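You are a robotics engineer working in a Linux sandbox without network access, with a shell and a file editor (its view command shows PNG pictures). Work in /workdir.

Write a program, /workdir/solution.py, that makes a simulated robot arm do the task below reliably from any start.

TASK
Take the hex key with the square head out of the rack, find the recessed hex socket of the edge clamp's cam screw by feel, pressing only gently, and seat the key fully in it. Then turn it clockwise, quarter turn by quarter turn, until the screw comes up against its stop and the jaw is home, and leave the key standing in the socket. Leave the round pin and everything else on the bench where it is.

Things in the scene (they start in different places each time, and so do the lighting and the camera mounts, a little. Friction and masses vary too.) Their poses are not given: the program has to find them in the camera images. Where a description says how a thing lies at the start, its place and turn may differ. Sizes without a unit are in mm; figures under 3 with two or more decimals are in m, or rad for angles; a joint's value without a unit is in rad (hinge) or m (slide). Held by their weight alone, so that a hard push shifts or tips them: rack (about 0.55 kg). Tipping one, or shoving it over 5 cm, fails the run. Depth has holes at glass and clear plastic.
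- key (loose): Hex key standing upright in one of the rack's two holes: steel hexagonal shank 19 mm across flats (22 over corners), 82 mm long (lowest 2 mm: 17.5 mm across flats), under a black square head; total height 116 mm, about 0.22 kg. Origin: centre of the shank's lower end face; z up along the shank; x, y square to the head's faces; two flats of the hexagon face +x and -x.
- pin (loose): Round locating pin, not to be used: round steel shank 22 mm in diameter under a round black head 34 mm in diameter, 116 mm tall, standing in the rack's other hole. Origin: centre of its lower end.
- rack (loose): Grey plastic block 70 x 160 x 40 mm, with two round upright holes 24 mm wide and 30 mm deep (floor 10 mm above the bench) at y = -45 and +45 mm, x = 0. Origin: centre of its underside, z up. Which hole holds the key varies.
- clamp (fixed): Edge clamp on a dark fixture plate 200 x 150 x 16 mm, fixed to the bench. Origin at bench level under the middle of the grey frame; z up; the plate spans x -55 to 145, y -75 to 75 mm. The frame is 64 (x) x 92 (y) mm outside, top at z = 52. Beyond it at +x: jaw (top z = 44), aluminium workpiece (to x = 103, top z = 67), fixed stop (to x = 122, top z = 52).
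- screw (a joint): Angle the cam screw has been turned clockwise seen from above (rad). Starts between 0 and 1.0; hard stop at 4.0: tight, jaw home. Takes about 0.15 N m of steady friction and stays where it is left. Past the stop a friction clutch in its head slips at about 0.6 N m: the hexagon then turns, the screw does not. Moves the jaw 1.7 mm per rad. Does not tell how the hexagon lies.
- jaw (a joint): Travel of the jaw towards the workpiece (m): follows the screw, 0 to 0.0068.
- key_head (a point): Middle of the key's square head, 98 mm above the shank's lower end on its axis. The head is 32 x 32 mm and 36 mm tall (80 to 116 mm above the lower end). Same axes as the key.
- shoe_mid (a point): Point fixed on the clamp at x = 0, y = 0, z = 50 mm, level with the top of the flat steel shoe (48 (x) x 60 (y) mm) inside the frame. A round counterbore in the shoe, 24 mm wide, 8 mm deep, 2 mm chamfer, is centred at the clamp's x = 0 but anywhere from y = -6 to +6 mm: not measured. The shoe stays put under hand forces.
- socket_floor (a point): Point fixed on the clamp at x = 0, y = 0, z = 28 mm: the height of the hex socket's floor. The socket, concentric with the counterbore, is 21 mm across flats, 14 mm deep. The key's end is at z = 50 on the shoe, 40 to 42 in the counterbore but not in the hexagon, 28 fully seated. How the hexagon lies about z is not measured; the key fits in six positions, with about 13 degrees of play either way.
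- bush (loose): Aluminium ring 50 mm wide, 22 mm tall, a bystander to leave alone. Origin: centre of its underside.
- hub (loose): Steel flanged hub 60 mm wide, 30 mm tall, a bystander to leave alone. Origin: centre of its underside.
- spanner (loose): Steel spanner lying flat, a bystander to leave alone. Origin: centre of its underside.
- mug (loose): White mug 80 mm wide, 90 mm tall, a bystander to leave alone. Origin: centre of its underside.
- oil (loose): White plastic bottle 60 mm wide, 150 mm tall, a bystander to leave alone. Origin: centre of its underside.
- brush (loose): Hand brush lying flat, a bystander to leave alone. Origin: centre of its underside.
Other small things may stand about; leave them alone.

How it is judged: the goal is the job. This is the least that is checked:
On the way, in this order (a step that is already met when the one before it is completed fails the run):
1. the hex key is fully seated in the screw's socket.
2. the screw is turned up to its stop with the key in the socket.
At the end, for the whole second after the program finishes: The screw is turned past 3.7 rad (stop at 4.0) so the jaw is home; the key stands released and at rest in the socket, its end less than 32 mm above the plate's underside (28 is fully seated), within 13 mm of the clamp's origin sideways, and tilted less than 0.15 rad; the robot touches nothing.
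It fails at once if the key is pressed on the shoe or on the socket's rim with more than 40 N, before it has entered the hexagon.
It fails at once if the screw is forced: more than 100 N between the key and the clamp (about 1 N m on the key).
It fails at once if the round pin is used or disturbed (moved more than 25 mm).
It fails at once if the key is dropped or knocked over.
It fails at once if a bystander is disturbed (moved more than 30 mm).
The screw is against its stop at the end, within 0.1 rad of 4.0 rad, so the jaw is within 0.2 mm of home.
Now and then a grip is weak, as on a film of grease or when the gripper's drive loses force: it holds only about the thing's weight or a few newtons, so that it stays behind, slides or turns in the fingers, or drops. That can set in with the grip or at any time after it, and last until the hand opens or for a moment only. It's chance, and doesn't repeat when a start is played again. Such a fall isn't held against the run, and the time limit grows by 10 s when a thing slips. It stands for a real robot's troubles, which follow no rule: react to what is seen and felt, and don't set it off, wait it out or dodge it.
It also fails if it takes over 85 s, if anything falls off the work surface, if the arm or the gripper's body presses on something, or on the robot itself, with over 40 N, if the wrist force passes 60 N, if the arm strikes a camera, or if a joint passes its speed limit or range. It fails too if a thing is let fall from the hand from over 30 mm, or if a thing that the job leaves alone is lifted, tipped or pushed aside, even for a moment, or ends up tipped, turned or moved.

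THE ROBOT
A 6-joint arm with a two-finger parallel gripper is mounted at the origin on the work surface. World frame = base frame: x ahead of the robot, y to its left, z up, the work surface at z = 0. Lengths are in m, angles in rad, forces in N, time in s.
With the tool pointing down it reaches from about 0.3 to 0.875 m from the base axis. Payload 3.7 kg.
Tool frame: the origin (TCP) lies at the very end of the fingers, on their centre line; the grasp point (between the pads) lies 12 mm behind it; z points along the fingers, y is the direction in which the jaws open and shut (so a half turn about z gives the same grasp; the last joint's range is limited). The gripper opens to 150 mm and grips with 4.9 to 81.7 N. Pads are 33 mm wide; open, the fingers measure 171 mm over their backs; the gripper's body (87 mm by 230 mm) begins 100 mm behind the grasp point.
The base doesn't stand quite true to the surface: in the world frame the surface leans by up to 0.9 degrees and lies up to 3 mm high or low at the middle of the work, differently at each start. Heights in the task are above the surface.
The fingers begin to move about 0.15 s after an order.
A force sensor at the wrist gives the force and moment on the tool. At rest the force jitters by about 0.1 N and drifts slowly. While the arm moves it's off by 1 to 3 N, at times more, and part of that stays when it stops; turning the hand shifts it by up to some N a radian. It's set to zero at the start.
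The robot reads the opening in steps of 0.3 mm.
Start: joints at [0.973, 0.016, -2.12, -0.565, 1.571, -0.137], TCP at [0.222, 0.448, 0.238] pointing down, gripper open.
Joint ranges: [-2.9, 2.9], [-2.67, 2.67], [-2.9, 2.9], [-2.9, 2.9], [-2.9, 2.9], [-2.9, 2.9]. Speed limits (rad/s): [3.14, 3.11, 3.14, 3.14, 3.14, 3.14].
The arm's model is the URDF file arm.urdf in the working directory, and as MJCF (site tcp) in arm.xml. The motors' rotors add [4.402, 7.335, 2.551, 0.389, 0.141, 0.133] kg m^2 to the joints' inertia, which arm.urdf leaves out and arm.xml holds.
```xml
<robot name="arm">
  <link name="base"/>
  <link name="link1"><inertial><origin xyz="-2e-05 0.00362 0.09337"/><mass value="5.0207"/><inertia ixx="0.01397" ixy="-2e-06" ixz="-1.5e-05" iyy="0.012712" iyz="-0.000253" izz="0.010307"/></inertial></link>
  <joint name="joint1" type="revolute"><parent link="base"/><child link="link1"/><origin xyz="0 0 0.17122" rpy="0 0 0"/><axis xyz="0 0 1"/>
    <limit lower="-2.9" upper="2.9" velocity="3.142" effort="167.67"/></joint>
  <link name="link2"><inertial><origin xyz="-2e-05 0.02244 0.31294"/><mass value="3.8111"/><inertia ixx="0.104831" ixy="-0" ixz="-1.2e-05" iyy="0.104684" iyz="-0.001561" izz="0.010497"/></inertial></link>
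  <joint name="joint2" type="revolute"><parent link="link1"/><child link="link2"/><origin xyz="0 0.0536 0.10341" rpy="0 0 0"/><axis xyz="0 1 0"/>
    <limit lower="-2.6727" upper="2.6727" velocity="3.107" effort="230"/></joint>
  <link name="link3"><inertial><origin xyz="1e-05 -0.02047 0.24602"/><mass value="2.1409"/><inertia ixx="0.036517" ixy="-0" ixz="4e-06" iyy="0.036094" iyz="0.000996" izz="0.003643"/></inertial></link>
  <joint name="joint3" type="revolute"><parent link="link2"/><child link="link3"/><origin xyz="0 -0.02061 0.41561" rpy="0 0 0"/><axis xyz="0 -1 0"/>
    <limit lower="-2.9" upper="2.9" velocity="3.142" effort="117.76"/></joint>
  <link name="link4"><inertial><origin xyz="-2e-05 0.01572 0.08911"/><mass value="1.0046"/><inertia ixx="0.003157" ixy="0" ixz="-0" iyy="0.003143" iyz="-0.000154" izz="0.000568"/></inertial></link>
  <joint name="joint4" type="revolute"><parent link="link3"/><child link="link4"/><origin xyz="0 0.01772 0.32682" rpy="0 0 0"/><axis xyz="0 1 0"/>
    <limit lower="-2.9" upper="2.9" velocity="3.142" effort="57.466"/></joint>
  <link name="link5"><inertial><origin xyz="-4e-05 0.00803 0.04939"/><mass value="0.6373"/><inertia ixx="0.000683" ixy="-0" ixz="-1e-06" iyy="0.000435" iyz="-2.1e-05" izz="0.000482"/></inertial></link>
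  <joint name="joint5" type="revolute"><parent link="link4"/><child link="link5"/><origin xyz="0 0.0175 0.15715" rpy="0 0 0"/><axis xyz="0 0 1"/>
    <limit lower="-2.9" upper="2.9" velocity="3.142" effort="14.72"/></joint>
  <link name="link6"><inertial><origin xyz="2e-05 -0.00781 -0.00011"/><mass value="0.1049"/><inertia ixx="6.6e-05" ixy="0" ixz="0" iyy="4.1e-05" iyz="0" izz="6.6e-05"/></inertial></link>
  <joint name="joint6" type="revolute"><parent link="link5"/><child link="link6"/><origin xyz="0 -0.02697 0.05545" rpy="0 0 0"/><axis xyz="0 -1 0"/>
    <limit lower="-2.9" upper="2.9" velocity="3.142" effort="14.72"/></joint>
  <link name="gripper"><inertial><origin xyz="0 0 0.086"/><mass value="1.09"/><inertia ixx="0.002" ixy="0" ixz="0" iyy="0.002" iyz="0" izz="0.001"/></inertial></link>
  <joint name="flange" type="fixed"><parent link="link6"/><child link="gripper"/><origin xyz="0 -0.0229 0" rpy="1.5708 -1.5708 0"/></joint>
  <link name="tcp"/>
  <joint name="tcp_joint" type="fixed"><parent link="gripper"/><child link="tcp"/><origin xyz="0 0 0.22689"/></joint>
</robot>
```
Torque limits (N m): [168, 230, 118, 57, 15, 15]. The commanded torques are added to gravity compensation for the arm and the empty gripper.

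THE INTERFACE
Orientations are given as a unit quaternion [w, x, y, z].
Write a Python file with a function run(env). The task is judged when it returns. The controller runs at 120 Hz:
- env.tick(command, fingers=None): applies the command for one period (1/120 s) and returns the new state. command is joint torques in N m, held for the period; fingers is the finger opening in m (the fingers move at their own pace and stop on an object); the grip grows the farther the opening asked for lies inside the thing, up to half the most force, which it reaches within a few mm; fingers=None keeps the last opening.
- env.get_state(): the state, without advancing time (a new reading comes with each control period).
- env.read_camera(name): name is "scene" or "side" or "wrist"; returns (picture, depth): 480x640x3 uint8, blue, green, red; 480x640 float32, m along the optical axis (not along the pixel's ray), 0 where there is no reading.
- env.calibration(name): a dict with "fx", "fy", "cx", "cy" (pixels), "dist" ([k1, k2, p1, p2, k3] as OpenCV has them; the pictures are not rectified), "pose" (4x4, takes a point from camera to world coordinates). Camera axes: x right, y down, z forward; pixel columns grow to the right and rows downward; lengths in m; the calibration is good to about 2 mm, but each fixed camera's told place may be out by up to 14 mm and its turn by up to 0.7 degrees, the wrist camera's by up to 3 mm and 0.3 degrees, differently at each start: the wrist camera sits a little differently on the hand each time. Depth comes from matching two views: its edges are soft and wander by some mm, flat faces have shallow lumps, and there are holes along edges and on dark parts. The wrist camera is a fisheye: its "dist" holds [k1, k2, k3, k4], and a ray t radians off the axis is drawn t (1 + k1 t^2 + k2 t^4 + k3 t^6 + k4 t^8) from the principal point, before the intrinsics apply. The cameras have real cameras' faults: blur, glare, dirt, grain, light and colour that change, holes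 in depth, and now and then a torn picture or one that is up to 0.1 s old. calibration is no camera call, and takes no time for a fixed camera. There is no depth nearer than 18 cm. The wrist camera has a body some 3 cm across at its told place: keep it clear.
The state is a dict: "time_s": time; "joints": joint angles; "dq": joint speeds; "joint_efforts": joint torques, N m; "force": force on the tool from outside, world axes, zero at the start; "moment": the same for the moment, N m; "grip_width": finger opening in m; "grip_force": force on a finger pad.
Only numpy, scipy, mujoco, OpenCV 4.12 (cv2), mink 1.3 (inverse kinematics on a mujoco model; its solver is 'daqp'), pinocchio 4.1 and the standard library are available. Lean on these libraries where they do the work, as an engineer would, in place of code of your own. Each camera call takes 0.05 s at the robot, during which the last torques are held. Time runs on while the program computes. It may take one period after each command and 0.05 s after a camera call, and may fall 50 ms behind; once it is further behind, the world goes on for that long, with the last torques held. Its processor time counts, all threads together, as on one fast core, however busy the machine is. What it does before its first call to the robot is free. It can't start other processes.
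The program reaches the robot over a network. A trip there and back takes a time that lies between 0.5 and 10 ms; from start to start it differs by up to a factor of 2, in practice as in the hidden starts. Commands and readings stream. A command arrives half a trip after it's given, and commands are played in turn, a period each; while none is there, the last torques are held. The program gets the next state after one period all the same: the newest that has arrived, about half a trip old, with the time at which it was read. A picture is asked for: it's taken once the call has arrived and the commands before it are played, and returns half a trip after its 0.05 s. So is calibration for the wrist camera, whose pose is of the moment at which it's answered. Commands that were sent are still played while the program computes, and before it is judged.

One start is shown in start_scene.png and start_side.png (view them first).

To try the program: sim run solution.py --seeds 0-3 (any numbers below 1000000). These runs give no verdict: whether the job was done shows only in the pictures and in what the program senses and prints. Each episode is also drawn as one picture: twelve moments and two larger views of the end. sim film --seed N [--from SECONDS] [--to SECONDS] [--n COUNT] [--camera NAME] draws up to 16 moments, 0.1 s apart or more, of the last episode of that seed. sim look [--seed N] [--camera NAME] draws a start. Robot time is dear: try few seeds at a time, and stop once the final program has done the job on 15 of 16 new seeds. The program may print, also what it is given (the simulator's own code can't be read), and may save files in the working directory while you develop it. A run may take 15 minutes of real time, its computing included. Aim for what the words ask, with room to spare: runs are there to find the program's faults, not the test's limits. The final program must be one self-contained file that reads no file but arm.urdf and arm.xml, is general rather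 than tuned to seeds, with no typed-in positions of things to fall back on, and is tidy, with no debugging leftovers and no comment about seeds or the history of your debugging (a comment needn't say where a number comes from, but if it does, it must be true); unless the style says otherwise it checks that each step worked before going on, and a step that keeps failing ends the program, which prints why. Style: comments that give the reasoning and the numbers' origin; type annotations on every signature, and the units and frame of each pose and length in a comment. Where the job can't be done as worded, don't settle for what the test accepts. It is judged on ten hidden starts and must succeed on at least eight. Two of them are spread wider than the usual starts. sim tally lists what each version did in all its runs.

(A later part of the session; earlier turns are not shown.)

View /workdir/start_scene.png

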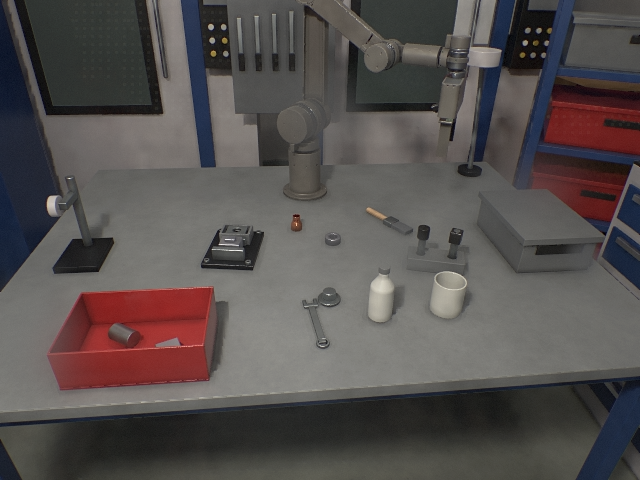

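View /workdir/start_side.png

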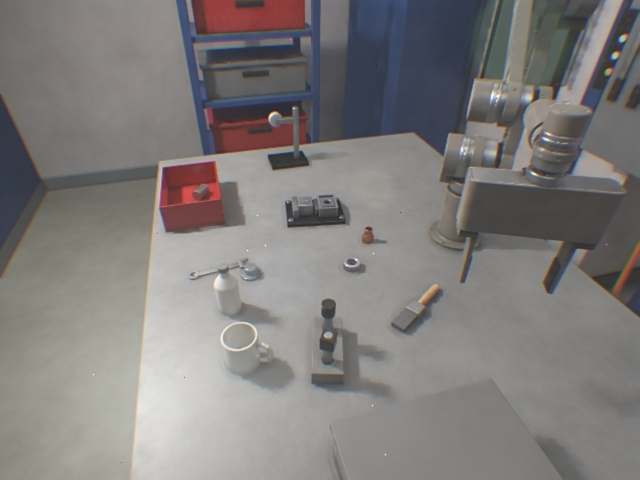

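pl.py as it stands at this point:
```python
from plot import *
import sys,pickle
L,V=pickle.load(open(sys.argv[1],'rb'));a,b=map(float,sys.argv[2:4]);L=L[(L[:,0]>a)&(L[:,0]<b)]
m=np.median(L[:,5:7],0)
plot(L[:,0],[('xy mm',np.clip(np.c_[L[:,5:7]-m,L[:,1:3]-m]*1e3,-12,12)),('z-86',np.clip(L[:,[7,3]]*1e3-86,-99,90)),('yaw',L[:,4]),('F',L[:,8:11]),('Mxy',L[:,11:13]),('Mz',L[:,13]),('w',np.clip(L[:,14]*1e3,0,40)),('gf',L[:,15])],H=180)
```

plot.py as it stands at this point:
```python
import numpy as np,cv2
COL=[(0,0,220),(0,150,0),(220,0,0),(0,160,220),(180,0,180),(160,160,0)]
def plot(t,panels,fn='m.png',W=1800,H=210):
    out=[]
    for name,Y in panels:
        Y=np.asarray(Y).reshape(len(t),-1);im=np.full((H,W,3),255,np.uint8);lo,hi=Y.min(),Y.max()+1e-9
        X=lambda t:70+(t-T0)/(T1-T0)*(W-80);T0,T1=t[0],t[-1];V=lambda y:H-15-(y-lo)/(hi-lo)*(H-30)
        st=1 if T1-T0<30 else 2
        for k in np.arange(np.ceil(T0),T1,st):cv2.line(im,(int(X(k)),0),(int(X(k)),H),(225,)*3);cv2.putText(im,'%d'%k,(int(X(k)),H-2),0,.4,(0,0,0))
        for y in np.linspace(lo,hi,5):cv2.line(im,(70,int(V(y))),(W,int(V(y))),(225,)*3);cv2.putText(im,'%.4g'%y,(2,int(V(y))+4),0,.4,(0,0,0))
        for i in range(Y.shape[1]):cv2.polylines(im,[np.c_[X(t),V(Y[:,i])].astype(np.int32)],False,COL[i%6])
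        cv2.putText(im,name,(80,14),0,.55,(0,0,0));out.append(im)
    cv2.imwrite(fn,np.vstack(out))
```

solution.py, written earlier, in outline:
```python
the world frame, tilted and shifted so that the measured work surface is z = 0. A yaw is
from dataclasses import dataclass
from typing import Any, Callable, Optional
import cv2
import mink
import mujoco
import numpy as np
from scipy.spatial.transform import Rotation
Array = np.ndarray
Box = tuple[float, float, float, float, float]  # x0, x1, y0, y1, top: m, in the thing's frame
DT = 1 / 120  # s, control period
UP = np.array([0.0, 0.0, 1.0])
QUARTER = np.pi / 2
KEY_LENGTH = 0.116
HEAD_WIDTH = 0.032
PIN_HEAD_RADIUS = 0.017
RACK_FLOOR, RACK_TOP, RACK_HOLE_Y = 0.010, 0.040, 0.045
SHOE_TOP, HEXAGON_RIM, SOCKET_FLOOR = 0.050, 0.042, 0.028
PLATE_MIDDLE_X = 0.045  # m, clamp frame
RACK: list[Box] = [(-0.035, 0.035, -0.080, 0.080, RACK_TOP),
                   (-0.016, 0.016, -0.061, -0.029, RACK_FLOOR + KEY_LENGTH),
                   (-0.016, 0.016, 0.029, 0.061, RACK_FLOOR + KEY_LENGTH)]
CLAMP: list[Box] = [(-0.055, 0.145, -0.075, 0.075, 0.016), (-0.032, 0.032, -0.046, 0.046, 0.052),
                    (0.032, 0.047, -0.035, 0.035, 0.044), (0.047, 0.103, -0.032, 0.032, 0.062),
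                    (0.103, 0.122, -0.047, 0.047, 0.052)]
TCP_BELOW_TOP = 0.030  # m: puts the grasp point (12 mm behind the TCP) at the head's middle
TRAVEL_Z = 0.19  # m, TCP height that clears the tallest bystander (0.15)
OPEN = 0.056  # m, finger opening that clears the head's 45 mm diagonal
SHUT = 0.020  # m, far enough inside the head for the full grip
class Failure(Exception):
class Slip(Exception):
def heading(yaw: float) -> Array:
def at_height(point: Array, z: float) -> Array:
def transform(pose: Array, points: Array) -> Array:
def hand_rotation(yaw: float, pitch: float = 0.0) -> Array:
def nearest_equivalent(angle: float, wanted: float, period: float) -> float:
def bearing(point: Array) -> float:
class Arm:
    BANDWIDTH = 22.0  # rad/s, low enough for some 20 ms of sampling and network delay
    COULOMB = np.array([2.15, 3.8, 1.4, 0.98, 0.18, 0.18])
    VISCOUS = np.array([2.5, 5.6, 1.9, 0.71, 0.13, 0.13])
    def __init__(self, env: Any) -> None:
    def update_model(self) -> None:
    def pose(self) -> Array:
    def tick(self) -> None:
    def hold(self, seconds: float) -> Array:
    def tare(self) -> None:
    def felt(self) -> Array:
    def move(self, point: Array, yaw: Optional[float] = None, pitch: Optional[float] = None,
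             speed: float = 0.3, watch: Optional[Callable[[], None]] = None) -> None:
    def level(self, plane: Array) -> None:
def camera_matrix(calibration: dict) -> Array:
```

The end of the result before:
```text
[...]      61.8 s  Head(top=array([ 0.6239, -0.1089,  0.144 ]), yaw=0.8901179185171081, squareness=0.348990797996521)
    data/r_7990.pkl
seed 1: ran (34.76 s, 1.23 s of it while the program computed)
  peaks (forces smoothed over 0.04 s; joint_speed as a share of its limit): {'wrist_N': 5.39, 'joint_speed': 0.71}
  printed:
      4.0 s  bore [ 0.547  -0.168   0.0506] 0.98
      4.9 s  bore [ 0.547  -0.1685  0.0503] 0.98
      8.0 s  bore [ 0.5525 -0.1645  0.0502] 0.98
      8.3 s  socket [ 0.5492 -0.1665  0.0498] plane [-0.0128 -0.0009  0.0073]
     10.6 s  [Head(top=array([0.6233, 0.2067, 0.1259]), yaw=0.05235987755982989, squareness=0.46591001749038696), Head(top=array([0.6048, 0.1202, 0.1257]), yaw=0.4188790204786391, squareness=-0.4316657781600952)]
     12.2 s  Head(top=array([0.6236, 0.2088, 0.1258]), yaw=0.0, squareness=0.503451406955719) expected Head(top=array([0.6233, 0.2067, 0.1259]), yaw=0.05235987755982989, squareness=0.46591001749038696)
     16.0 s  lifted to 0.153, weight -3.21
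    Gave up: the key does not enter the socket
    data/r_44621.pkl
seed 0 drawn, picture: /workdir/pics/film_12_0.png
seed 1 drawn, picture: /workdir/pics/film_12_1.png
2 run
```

```bash
cd /workdir; python3 pl.py data/r_44621.pkl 12 35; mv m.png m2.png; python3 pl.py data/r_7990.pkl 12 50
```

View /workdir/m.png

View /workdir/m2.png

View /workdir/pics/film_12_1.png

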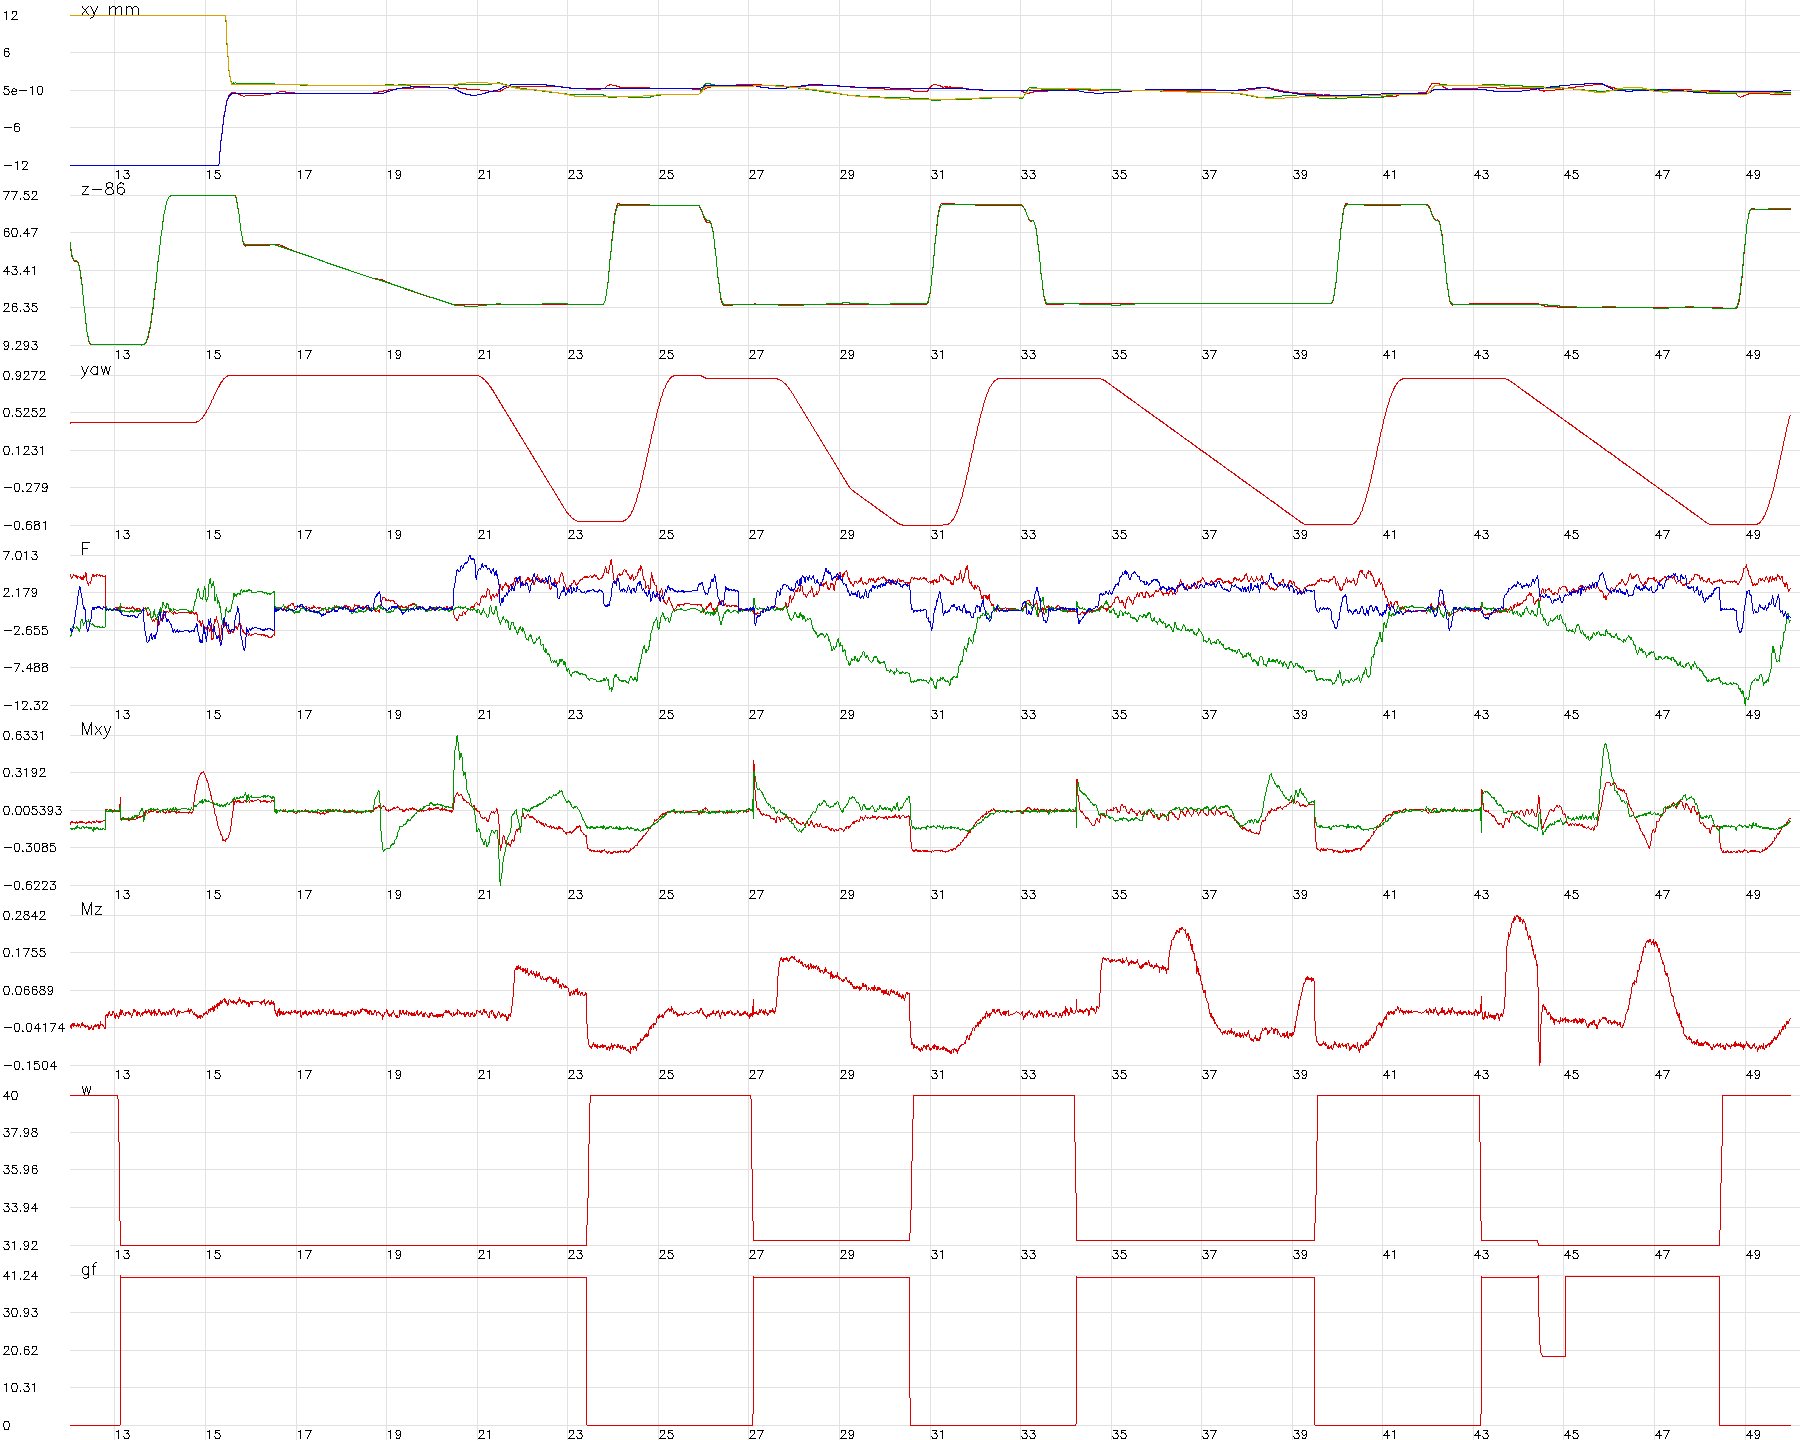

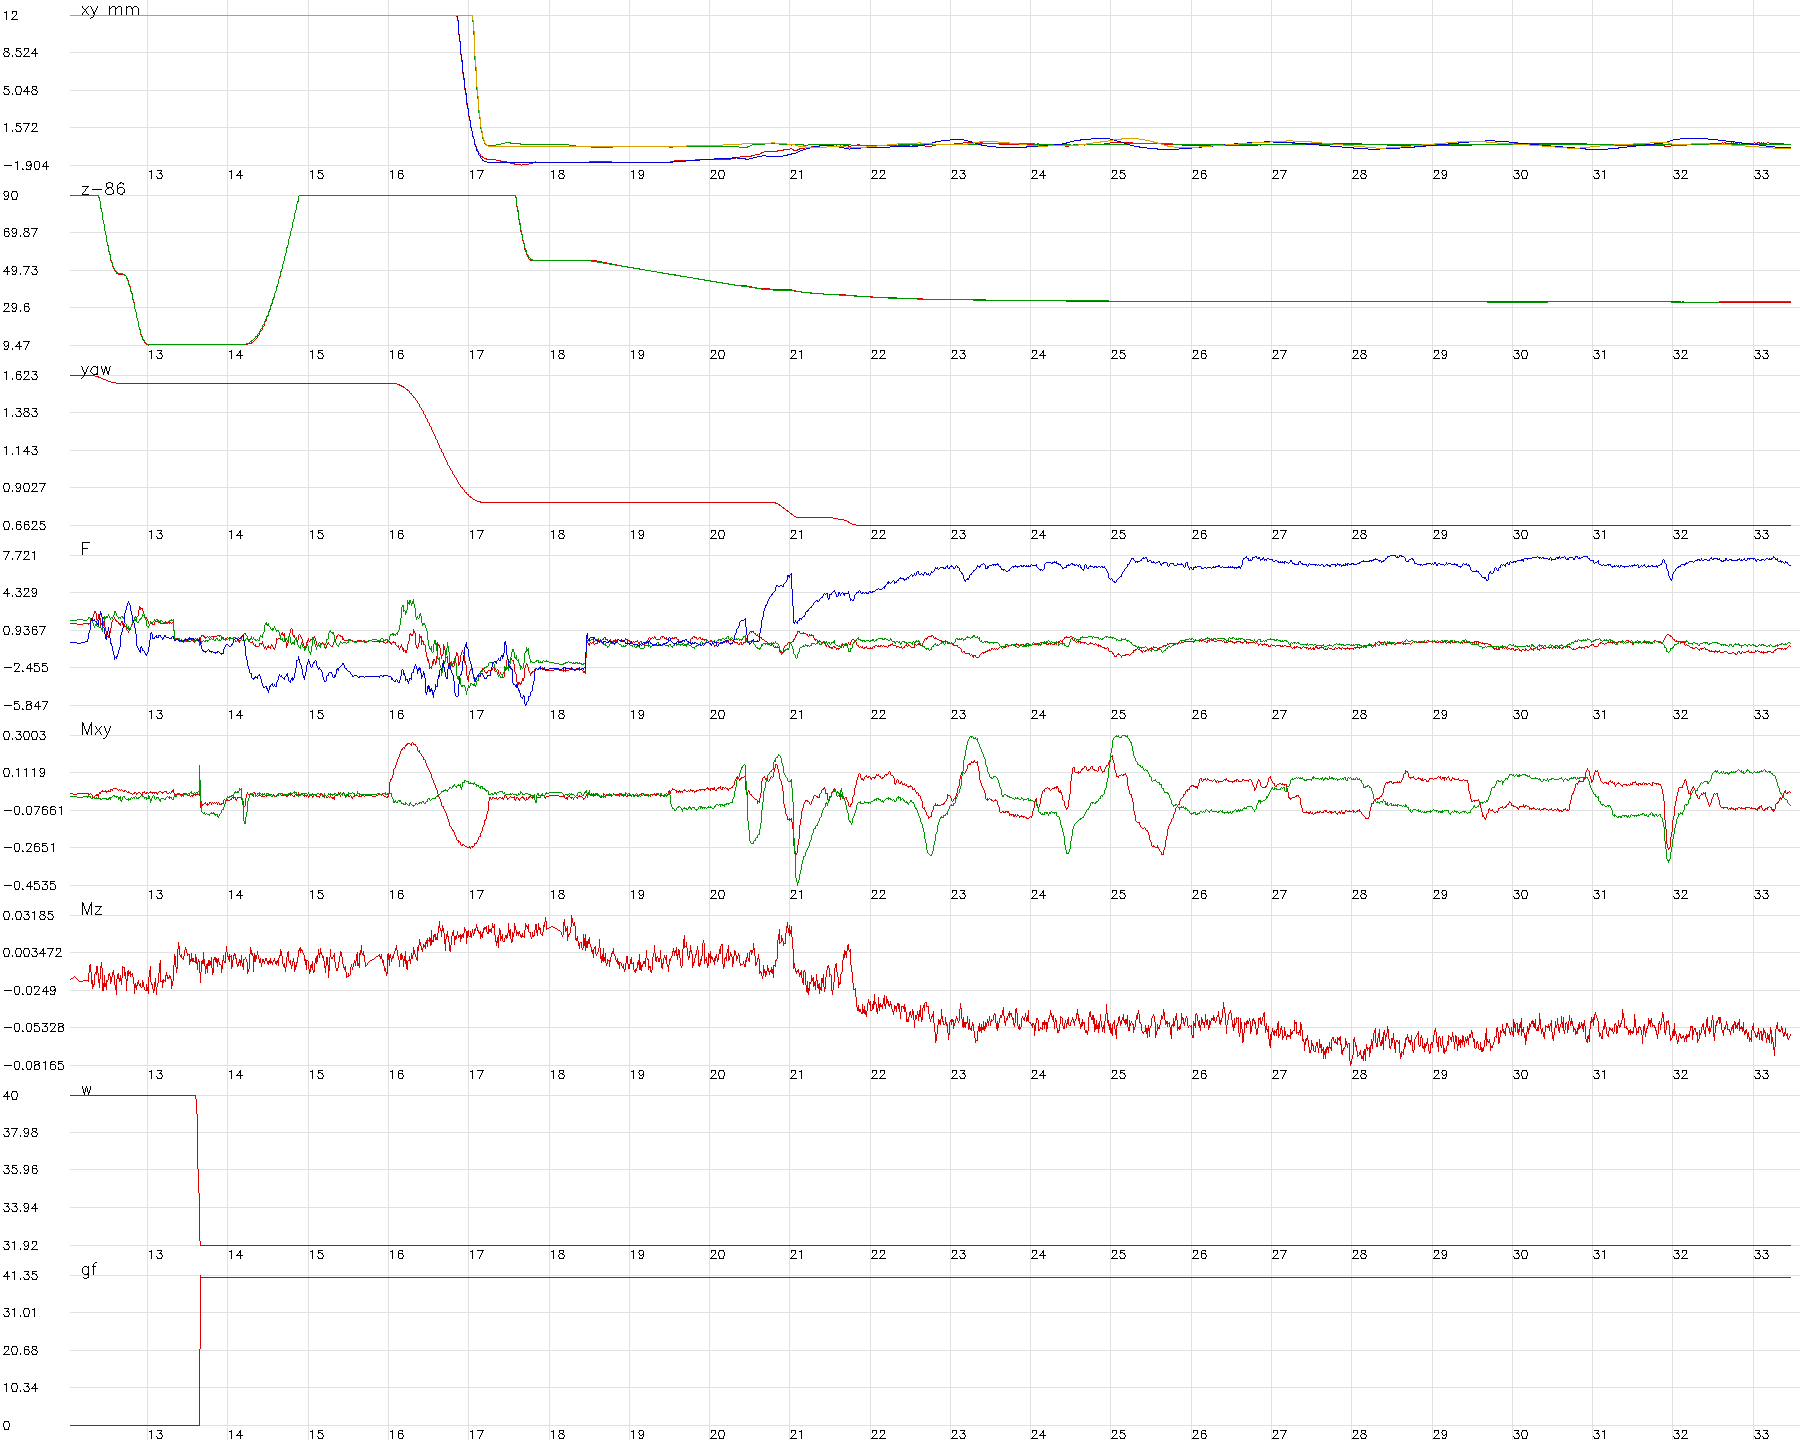

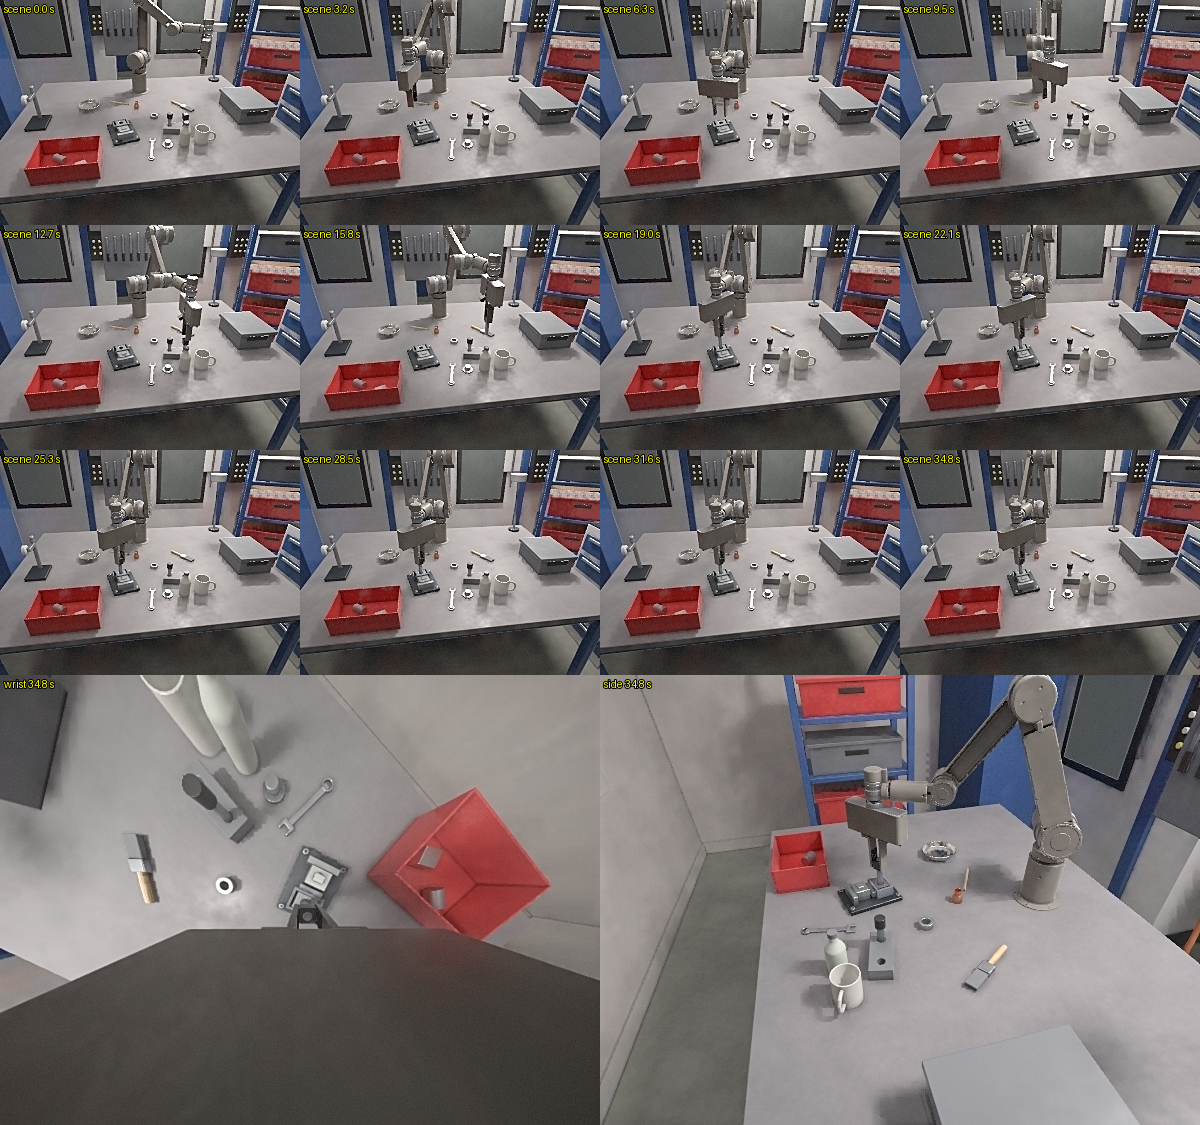

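```bash
cd /workdir; cat > t4.py <<'E'
from plot import *
import pickle
from solution import *
np.set_printoptions(precision=4,suppress=True,linewidth=200)
L,V=pickle.load(open('data/r_7990.pkl','rb'))
S=L[(L[:,0]>5)&(L[:,0]<7.7)];c=np.polyfit(S[:,4],S[:,8:14],3);print(c)
B=np.vander(L[:,4],4)@c
k=(L[:,0]>20)&(L[:,0]<49);W=L[:,8:14]-B+B[k][0]
plot(L[k,0],[('Mz',W[k,5]),('Mxy',W[k,3:5]),('Fz',W[k,2]),('yaw',L[k,4])],H=200,fn='a.png')
k=(L[:,0]>34.4)&(L[:,0]<38);plot(L[k,0],[('Mz',W[k,5])],H=300,fn='b.png')
ims=[]
for t,p,v in V:
    v=View(v[0],v[1],np.float32(v[2]),v[3],v[4])
    if 14<t<17:
        top=transform(p,np.array([0,0,-.03]));print(t,top,v.find_head(top,.028))
    if 14<t<27 or t>61:
        ims.append(cv2.resize(v.grey[200:300,285:385],(360,360),interpolation=cv2.INTER_CUBIC))
    if 14<t<15: ims.append(cv2.resize(np.nan_to_num(v.heights[200:300,285:385])*1000,(360,360),interpolation=0))
im=cv2.cvtColor(np.clip(np.hstack(ims),0,255).astype(np.uint8),cv2.COLOR_GRAY2BGR)
cv2.imwrite('m.png',np.vstack([cv2.imread('a.png'),cv2.imread('b.png'),im]))
E
python3 t4.py
```

View /workdir/m.png

```text
[[-0.1126 -1.1844 -0.2857 -0.0327 -0.0017 -0.0109]
 [-2.7215 -0.697  -0.3535 -0.0282  0.1004  0.0011]
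 [-1.2938  7.0339  0.4428  0.231   0.0563  0.0724]
 [ 4.9352 -5.6656  0.6309 -0.1876 -0.1842 -0.0614]]
14.6083 [0.5749 0.1349 0.1934] Head(top=array([0.575 , 0.1358, 0.1936]), yaw=0.4188790204786391, squareness=0.21621078252792358)
16.2167 [ 0.622  -0.1084  0.1704] Head(top=array([ 0.6223, -0.1083,  0.1706]), yaw=0.8901179185171081, squareness=0.36316561698913574)
```

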